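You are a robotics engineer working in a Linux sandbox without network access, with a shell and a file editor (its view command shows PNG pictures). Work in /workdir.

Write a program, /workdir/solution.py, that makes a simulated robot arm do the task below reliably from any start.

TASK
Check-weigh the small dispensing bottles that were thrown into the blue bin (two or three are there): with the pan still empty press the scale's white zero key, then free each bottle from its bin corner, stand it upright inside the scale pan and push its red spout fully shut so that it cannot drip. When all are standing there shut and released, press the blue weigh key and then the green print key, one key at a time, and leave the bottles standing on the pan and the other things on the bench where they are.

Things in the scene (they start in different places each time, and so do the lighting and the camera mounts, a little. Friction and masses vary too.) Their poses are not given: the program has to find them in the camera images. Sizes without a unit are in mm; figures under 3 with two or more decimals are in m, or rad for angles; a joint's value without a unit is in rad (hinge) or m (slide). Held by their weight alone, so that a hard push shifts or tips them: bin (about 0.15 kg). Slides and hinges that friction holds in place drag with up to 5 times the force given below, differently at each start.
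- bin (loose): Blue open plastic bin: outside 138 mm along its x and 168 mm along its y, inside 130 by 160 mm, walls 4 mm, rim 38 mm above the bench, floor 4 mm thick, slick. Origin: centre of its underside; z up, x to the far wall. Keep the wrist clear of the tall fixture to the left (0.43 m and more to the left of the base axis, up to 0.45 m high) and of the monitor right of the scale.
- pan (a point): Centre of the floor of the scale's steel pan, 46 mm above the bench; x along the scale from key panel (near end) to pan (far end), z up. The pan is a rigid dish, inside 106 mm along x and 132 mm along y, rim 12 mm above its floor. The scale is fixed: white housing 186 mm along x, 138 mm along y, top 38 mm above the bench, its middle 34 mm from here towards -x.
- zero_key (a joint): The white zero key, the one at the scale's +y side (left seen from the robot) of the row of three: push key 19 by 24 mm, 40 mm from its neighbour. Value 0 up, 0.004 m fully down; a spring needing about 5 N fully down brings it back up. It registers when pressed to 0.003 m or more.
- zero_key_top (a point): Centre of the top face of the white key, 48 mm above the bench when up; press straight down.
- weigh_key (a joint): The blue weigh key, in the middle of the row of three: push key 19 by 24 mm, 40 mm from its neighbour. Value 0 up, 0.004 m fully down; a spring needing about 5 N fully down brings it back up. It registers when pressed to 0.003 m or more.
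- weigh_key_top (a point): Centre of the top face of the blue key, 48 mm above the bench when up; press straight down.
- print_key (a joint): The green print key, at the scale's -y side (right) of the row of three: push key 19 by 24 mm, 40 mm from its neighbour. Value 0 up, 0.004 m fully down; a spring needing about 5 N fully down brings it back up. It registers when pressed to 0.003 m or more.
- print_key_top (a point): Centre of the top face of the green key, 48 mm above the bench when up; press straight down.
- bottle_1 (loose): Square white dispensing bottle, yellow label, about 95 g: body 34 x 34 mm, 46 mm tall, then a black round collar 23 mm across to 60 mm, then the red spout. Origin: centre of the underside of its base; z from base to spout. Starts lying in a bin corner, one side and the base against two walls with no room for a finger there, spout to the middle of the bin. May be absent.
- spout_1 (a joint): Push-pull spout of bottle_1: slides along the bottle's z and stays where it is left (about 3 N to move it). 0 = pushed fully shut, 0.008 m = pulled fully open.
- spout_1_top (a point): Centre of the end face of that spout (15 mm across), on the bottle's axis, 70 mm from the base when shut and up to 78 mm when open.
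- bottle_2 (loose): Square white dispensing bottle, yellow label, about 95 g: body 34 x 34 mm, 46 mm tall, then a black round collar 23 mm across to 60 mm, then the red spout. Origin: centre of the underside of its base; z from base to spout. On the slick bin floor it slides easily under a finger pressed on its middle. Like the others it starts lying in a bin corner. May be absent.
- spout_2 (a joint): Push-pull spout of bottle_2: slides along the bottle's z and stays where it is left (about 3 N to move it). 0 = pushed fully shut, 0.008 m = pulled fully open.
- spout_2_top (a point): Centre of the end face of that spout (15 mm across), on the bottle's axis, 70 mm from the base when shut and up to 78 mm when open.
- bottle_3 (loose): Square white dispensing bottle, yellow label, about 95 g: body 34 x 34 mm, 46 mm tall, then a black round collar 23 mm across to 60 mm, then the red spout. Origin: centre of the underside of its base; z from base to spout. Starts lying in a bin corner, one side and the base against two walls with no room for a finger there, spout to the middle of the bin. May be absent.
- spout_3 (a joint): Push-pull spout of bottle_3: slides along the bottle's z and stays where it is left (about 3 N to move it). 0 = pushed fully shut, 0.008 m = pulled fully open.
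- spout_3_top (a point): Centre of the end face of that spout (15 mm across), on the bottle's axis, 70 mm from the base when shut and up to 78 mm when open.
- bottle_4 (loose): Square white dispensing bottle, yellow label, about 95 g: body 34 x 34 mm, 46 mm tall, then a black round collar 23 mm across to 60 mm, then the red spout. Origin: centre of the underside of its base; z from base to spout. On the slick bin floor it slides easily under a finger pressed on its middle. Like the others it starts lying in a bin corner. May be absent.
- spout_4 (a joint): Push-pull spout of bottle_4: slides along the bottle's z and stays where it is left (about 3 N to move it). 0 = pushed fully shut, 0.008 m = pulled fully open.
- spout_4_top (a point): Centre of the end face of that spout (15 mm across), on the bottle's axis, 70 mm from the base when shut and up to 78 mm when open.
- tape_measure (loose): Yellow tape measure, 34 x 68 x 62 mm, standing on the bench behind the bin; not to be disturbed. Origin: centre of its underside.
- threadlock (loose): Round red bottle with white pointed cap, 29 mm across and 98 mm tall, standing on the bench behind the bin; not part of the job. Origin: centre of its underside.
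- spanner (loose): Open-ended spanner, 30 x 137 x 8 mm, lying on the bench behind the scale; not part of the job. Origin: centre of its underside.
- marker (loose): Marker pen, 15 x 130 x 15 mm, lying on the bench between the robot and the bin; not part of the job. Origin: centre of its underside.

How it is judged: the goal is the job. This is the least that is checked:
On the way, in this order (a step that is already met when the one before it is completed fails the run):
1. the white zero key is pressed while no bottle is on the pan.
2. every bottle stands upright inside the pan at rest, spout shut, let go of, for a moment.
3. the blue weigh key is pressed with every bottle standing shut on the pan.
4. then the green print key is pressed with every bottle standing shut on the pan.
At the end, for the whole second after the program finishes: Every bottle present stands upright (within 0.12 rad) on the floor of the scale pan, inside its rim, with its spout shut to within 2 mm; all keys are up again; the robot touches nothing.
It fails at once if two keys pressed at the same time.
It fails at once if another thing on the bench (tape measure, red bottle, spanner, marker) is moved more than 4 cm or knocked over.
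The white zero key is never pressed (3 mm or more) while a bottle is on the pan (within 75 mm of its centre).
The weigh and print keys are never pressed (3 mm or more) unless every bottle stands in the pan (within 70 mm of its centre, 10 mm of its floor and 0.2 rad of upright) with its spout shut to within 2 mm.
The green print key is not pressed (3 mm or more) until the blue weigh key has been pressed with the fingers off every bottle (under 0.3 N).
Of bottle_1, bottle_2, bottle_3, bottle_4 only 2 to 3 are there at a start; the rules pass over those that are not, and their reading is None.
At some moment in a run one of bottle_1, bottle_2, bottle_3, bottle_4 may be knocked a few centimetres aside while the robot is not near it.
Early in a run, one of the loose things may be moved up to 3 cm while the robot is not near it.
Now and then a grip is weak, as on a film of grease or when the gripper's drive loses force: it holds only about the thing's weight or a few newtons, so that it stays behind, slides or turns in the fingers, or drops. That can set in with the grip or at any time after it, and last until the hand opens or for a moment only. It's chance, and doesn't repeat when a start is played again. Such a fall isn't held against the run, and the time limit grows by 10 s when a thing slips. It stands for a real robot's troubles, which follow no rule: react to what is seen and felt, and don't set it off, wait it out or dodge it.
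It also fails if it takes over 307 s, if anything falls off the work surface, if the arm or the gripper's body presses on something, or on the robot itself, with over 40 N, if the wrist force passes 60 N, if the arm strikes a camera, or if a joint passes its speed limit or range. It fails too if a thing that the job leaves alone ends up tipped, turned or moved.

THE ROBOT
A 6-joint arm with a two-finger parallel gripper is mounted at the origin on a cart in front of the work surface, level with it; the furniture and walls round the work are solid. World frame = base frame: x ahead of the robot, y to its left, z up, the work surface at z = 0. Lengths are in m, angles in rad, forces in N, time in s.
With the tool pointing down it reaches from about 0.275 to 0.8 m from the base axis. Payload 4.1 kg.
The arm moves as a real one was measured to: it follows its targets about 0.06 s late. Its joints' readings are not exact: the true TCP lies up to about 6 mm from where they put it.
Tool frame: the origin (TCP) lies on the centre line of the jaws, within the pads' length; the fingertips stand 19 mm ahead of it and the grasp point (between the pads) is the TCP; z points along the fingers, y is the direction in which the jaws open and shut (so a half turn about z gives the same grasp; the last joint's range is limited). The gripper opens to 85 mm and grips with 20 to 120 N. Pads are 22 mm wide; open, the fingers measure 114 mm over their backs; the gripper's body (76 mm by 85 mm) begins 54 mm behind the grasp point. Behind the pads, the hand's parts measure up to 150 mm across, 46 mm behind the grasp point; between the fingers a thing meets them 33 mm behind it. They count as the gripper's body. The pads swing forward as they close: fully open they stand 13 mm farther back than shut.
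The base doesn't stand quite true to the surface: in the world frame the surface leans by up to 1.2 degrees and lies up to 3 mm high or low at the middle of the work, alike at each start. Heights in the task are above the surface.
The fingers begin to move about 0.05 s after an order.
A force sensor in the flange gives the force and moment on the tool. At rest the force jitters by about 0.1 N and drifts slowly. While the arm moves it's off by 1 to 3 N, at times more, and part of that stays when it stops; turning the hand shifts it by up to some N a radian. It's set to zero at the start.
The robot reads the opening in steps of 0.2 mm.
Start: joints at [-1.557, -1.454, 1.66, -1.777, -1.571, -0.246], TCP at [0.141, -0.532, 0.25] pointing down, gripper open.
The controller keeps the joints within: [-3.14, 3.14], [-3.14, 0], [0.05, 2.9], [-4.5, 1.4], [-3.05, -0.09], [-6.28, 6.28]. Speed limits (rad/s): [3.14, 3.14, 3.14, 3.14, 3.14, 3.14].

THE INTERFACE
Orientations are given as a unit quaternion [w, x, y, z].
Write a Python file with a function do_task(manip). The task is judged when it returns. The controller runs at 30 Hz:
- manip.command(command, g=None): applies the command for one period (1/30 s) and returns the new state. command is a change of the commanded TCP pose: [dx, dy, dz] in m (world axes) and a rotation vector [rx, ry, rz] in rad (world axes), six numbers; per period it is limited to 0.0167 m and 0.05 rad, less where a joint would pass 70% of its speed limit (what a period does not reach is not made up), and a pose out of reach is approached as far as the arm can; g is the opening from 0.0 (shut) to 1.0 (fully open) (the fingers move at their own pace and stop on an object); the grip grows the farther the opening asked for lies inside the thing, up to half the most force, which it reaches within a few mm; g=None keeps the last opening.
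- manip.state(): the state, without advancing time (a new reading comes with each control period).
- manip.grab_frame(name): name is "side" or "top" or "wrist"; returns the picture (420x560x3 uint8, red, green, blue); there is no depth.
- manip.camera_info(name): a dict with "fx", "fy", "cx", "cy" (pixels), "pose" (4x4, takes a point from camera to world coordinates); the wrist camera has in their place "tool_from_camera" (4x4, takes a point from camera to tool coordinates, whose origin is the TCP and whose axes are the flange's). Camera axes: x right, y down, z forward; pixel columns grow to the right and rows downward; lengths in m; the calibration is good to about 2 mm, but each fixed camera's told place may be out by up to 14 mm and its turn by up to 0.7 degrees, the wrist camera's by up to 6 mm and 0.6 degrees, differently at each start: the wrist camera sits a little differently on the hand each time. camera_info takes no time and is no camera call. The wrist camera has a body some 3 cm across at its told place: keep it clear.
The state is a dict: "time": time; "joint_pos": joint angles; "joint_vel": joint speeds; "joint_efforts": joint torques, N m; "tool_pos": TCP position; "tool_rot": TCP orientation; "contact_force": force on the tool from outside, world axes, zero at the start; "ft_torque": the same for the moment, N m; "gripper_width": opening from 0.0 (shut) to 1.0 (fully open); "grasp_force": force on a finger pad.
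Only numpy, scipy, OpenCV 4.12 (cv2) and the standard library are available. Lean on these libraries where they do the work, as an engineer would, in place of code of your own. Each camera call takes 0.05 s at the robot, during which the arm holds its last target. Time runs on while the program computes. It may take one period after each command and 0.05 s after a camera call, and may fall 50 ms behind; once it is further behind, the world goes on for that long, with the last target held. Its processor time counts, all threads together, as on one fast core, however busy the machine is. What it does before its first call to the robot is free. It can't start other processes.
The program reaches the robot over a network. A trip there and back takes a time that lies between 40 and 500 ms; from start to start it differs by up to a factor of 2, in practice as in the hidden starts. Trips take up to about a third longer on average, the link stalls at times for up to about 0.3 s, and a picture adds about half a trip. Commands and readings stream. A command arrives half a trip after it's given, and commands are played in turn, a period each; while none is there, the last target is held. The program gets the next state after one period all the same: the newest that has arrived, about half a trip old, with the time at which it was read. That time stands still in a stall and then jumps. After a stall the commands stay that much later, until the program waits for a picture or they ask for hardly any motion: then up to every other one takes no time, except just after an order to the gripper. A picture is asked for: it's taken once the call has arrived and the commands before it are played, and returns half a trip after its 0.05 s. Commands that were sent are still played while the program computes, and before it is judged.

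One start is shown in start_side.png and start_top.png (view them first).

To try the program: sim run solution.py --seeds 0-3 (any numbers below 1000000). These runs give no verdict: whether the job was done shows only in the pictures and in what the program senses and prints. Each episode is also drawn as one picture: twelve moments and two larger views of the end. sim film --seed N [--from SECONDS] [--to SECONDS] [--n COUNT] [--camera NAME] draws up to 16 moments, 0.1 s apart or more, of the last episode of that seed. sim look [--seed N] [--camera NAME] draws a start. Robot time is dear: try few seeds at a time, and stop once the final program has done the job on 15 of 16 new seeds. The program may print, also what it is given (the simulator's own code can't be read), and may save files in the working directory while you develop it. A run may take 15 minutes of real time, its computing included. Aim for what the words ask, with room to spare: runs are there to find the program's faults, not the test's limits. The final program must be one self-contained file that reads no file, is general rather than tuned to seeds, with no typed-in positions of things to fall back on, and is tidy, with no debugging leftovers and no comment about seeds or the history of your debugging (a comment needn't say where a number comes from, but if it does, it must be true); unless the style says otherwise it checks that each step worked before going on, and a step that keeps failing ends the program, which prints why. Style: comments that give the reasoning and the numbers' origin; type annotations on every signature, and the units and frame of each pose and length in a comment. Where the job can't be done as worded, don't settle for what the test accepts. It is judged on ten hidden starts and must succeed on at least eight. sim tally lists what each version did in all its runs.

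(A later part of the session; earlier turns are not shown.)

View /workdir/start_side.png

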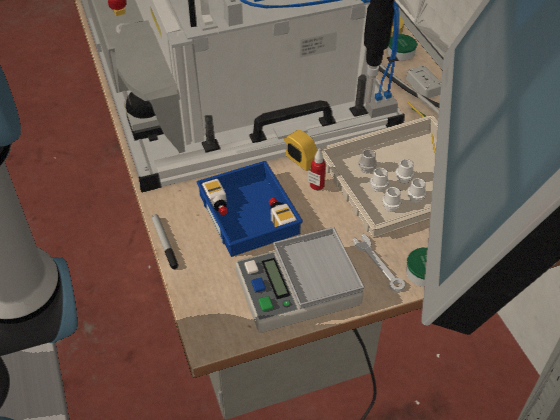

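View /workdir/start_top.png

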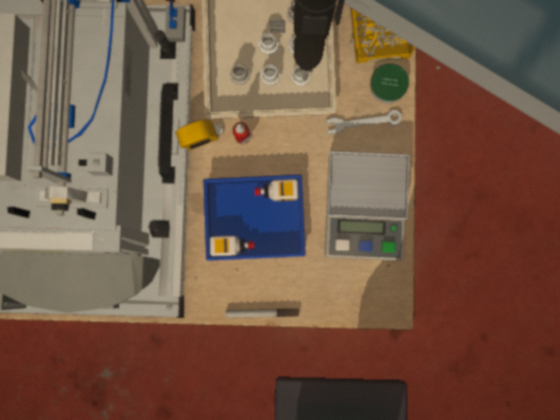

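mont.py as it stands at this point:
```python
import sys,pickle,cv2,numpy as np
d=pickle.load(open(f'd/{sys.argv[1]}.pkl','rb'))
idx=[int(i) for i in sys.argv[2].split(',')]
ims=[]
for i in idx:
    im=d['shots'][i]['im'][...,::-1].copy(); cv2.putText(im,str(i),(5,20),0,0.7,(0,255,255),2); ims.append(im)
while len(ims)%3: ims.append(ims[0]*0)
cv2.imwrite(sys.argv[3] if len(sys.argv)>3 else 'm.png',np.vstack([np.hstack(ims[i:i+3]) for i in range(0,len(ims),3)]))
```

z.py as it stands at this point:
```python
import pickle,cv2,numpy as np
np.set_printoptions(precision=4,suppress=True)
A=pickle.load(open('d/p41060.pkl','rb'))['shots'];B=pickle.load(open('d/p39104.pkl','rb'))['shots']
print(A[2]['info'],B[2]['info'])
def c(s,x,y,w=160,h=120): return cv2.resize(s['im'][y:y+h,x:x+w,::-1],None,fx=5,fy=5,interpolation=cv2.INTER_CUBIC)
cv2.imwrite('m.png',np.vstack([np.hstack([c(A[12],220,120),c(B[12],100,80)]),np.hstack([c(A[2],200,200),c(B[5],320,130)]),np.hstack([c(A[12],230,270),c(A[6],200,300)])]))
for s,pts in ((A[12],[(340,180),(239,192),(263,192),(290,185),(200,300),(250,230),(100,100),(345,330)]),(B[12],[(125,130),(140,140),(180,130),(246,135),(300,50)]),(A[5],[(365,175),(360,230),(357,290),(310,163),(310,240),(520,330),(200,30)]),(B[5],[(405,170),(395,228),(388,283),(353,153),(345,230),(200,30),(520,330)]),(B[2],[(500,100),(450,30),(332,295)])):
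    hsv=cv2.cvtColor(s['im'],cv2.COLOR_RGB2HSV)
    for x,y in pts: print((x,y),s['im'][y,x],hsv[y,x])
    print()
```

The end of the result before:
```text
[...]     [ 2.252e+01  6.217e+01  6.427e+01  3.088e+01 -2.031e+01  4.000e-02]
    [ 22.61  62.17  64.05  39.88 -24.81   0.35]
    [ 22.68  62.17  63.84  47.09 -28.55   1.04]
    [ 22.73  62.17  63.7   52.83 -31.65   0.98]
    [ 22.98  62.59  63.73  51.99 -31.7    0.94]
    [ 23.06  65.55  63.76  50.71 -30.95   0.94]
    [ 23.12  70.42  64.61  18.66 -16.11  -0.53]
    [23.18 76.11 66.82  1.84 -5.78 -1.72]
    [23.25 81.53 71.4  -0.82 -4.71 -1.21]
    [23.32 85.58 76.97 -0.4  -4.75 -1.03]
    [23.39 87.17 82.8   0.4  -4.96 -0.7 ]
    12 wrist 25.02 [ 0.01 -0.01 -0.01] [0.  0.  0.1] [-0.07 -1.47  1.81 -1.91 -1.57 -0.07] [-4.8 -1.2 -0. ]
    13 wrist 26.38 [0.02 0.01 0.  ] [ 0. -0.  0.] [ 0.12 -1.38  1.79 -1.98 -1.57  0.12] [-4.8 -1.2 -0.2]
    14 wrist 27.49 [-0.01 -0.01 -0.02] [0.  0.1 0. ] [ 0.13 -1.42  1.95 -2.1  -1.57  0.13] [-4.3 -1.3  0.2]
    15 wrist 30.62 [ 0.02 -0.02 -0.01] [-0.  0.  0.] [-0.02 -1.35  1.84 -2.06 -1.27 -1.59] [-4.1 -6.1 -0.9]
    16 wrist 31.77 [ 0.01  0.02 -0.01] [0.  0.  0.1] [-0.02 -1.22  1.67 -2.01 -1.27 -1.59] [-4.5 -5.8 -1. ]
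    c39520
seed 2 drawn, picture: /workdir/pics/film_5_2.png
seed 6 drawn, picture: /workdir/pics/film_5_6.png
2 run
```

```bash
cd /workdir; python3 mont.py c40341 2,3,4,5,6,7,8,9,10,11,12,13,14,15,16 m.png; cat lib0.py lib1.py > off.py; cat >> off.py <<'E'
def calib(S):
    obs=[(s,keys(s)) for s in S[2:10]]; b=obs[0][1][0][1]; obs=[(s,np.array([k[0][0],k[1][0]])) for s,k in obs if k]
    def KP(x): e=np.array([np.sin(x[9]),-np.cos(x[9]),0]); return np.array([x[6:9],x[6:9]+0.04*e])
    f=lambda x: np.r_[np.concatenate([(proj(s,KP(x),x[:6])-o).ravel() for s,o in obs])/0.7,x[:3]/0.004,x[3:6]/0.007]
    r=least_squares(f,np.r_[np.zeros(6),b,0],x_scale=[.01]*10); print(np.round(np.sqrt(np.diag(np.linalg.inv(r.jac.T@r.jac)))*1e3,2)); return r.x
def ortho(sh,x,z,org,yaw,ext,res=0.00033):
    u,v=np.meshgrid(np.arange(ext[2],ext[3],res)[::-1],np.arange(ext[0],ext[1],res)[::-1])
    P=np.stack([org[0]+v*np.cos(yaw)-u*np.sin(yaw),org[1]+v*np.sin(yaw)+u*np.cos(yaw),0*u+z],-1)
    uv=proj(sh,P,x[:6]).astype(np.float32); im=cv2.remap(sh['im'][...,::-1].copy(),uv[...,0],uv[...,1],cv2.INTER_CUBIC)
    for k in np.arange(np.ceil(ext[0]*100),ext[1]*100):
        r=int((ext[1]-k/100)/res); cv2.line(im,(0,r),(12,r),(0,0,255)); cv2.line(im,(im.shape[1]//2-8,r),(im.shape[1]//2+8,r),(0,0,255)); cv2.putText(im,str(int(k*10)),(14,r+4),0,0.4,(0,0,255))
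    for k in (-0.066,0.066,0): c=int((ext[3]-k)/res); cv2.line(im,(c,0),(c,200),(0,255,0))
    return im
E
cat > z.py <<'E'
from off import *
rows=[]
for t in ('c40341','c39520'):
    S=pickle.load(open(f'd/{t}.pkl','rb'))['shots']; x=calib(S)
    rows.append(np.hstack([ortho(S[i],x,x[8]+0.0033+0.010,x[6:8],x[9],(-0.03,0.18,-0.09,0.09)) for i in (2,8,12)]))
cv2.imwrite('m2.png',np.vstack(rows))
E
python3 z.py
```

View /workdir/m.png

View /workdir/m2.png

```text
[0.67 0.45 0.58 1.8  2.82 1.65 0.18 0.13 0.52 5.6 ]
[0.63 0.44 0.57 1.82 2.71 1.59 0.18 0.13 0.5  5.46]
```

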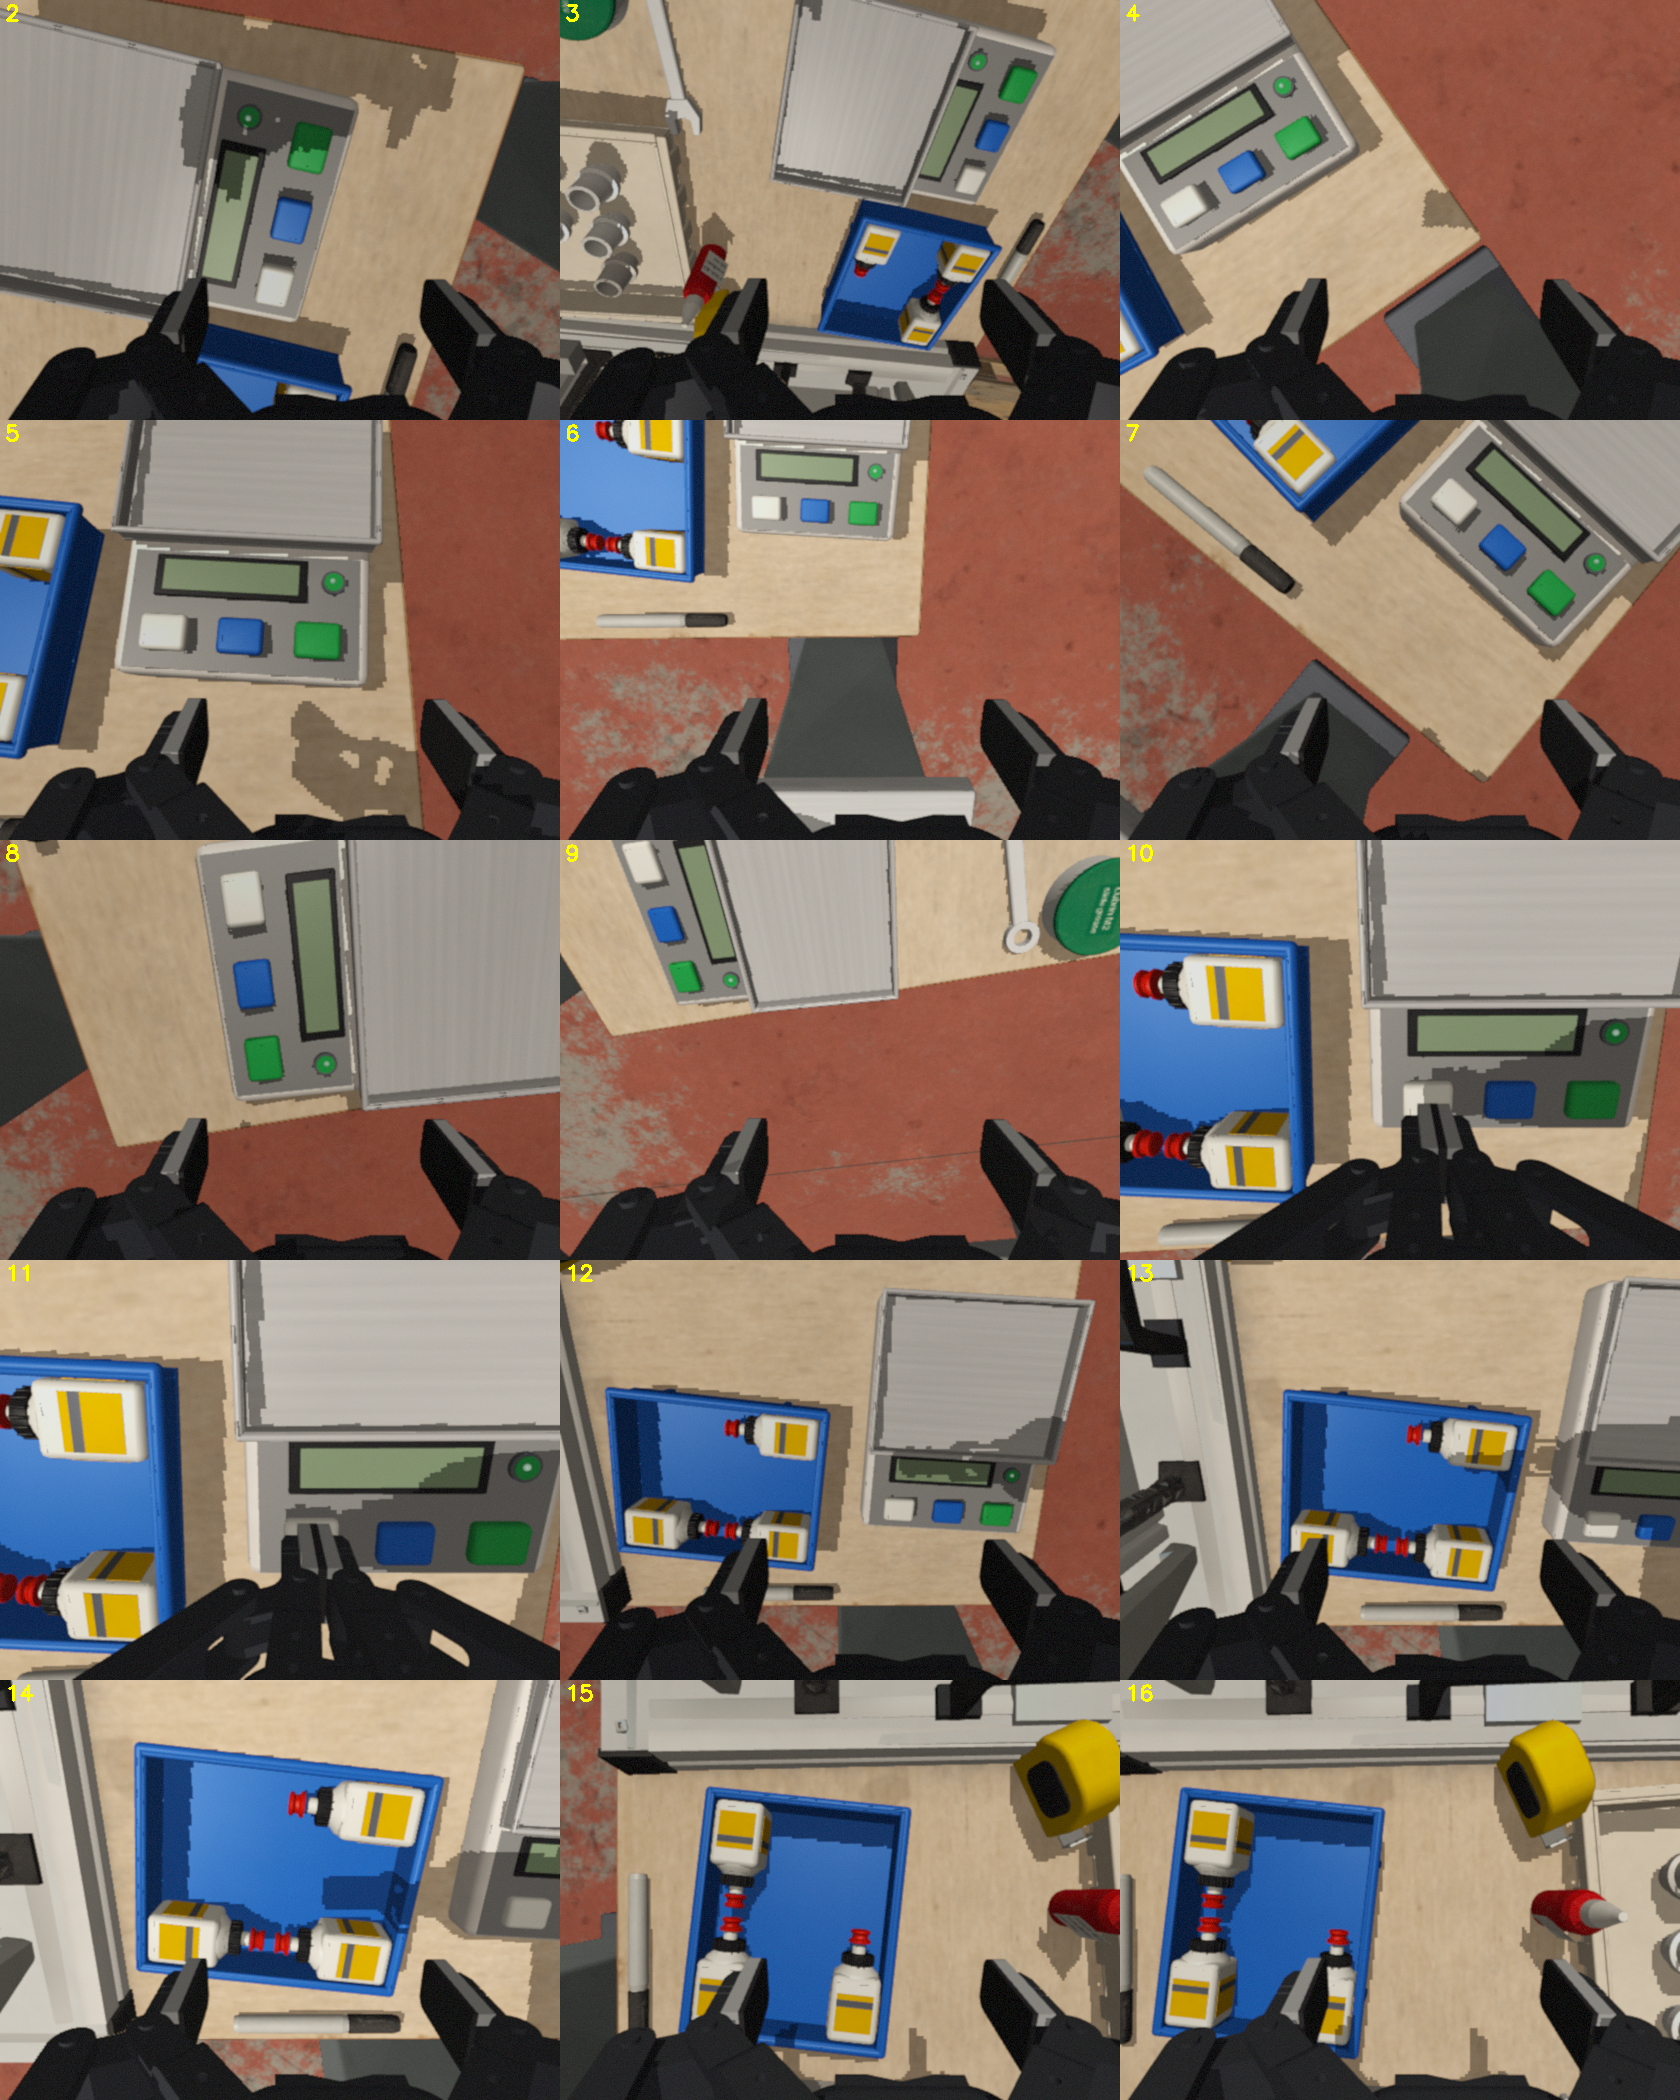

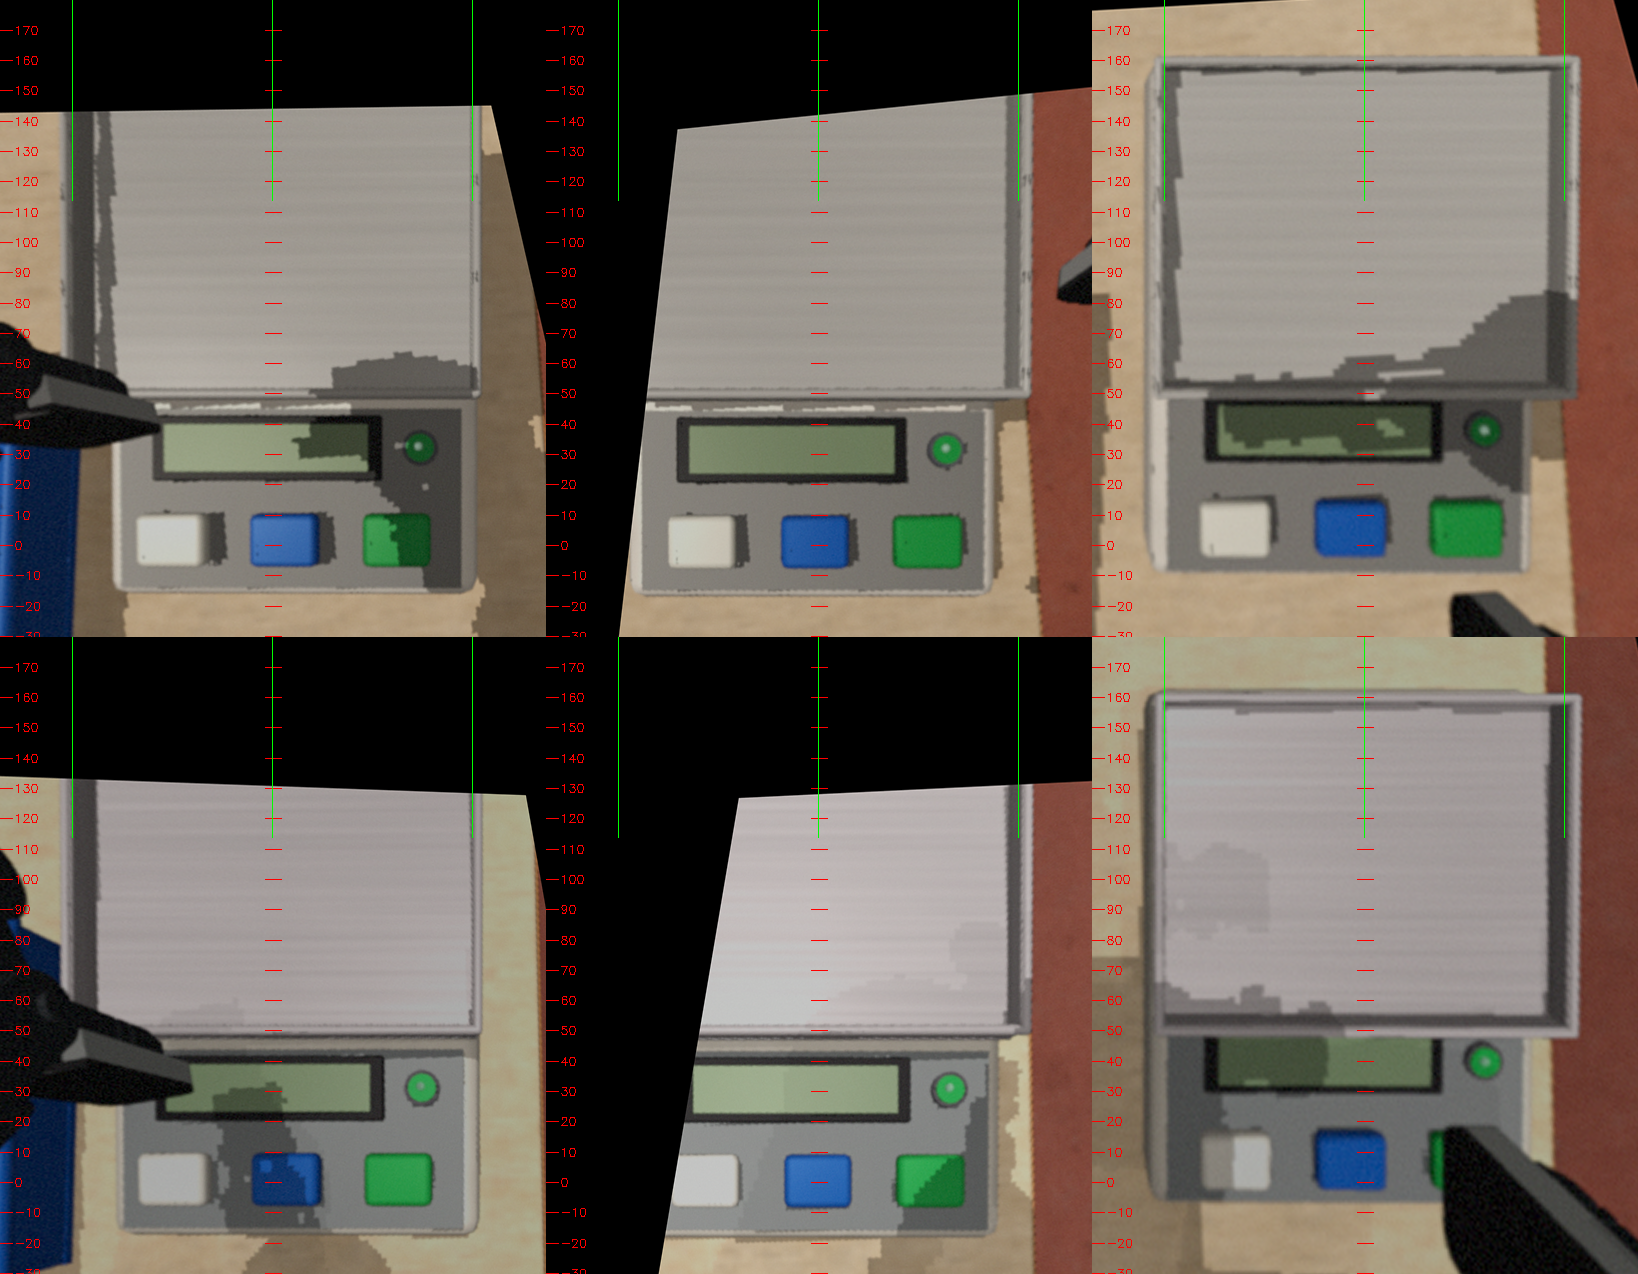

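```bash
cd /workdir; cat > z.py <<'E'
from off import *
for t in ('c40341','c39520'):
    S=pickle.load(open(f'd/{t}.pkl','rb'))['shots']
    obs=[(s,keys(s)) for s in S[2:10]+S[12:13]]; b=obs[0][1][0][1]; obs=[(s,np.array([k[0][0],k[1][0]])) for s,k in obs if k]
    def KP(x): e=np.array([np.sin(x[9]),-np.cos(x[9]),0]); return np.array([x[6:9],x[6:9]+0.04*e])
    def pr(s,x):
        c=np.array([276.27,205.35]); q=(proj(s,KP(x),x[:6])-c)/366.17
        return c+366.17*(1+x[11])*q*(1+x[10]*(q**2).sum(-1,keepdims=True))
    for sk,sf in ((1e-6,1e-6),(1,1e-6),(1e-6,1),(1,1)):
        f=lambda x: np.r_[np.concatenate([(pr(s,x)-o).ravel() for s,o in obs])/0.5,x[:3]/0.004,x[3:6]/0.007,x[10]/sk,x[11]/sf]
        r=least_squares(f,np.r_[np.zeros(6),b,0,0,0],x_scale=[.01]*12); print(np.round(r.x*1e3,1).tolist(),round(r.cost,1))
S=pickle.load(open(f'd/c40341.pkl','rb'))['shots']
cv2.imwrite('m.png',np.hstack([cv2.resize(S[0]['im'][0:330,0:280,::-1],None,fx=3,fy=3,interpolation=cv2.INTER_CUBIC),cv2.resize(S[1]['im'][0:330,80:420,::-1],None,fx=3,fy=3,interpolation=cv2.INTER_CUBIC)]))
E
python3 z.py
```

View /workdir/m.png

```text
[4.3, 1.2, -1.7, 3.3, 3.7, 7.8, 474.9, 25.4, 47.5, -63.9, 0.0, 0.0] 8.5
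[4.3, 1.1, -2.8, 3.0, 4.8, 7.7, 475.0, 25.4, 47.4, -63.7, 23.4, -0.0] 5.4
[4.6, 1.1, -3.4, 3.0, 4.4, 7.7, 474.9, 25.4, 47.4, -63.9, 0.0, 7.4] 7.9
[4.3, 1.1, -2.8, 3.0, 4.8, 7.7, 475.0, 25.4, 47.4, -63.7, 23.5, -0.2] 5.4
[-0.3, -0.3, 3.0, -4.7, 6.4, 14.5, 440.8, 20.4, 47.1, -17.0, 0.0, 0.0] 11.1
[-0.3, -0.2, 1.7, -4.2, 8.0, 15.0, 440.9, 20.4, 47.1, -17.3, 25.9, 0.0] 8.5
[0.0, -0.3, -1.1, -4.8, 10.6, 14.6, 440.9, 20.4, 46.9, -17.1, 0.0, 19.6] 8.9
[-0.1, -0.3, -0.9, -4.4, 10.6, 14.9, 441.0, 20.4, 46.9, -17.3, 20.3, 13.6] 7.6
```

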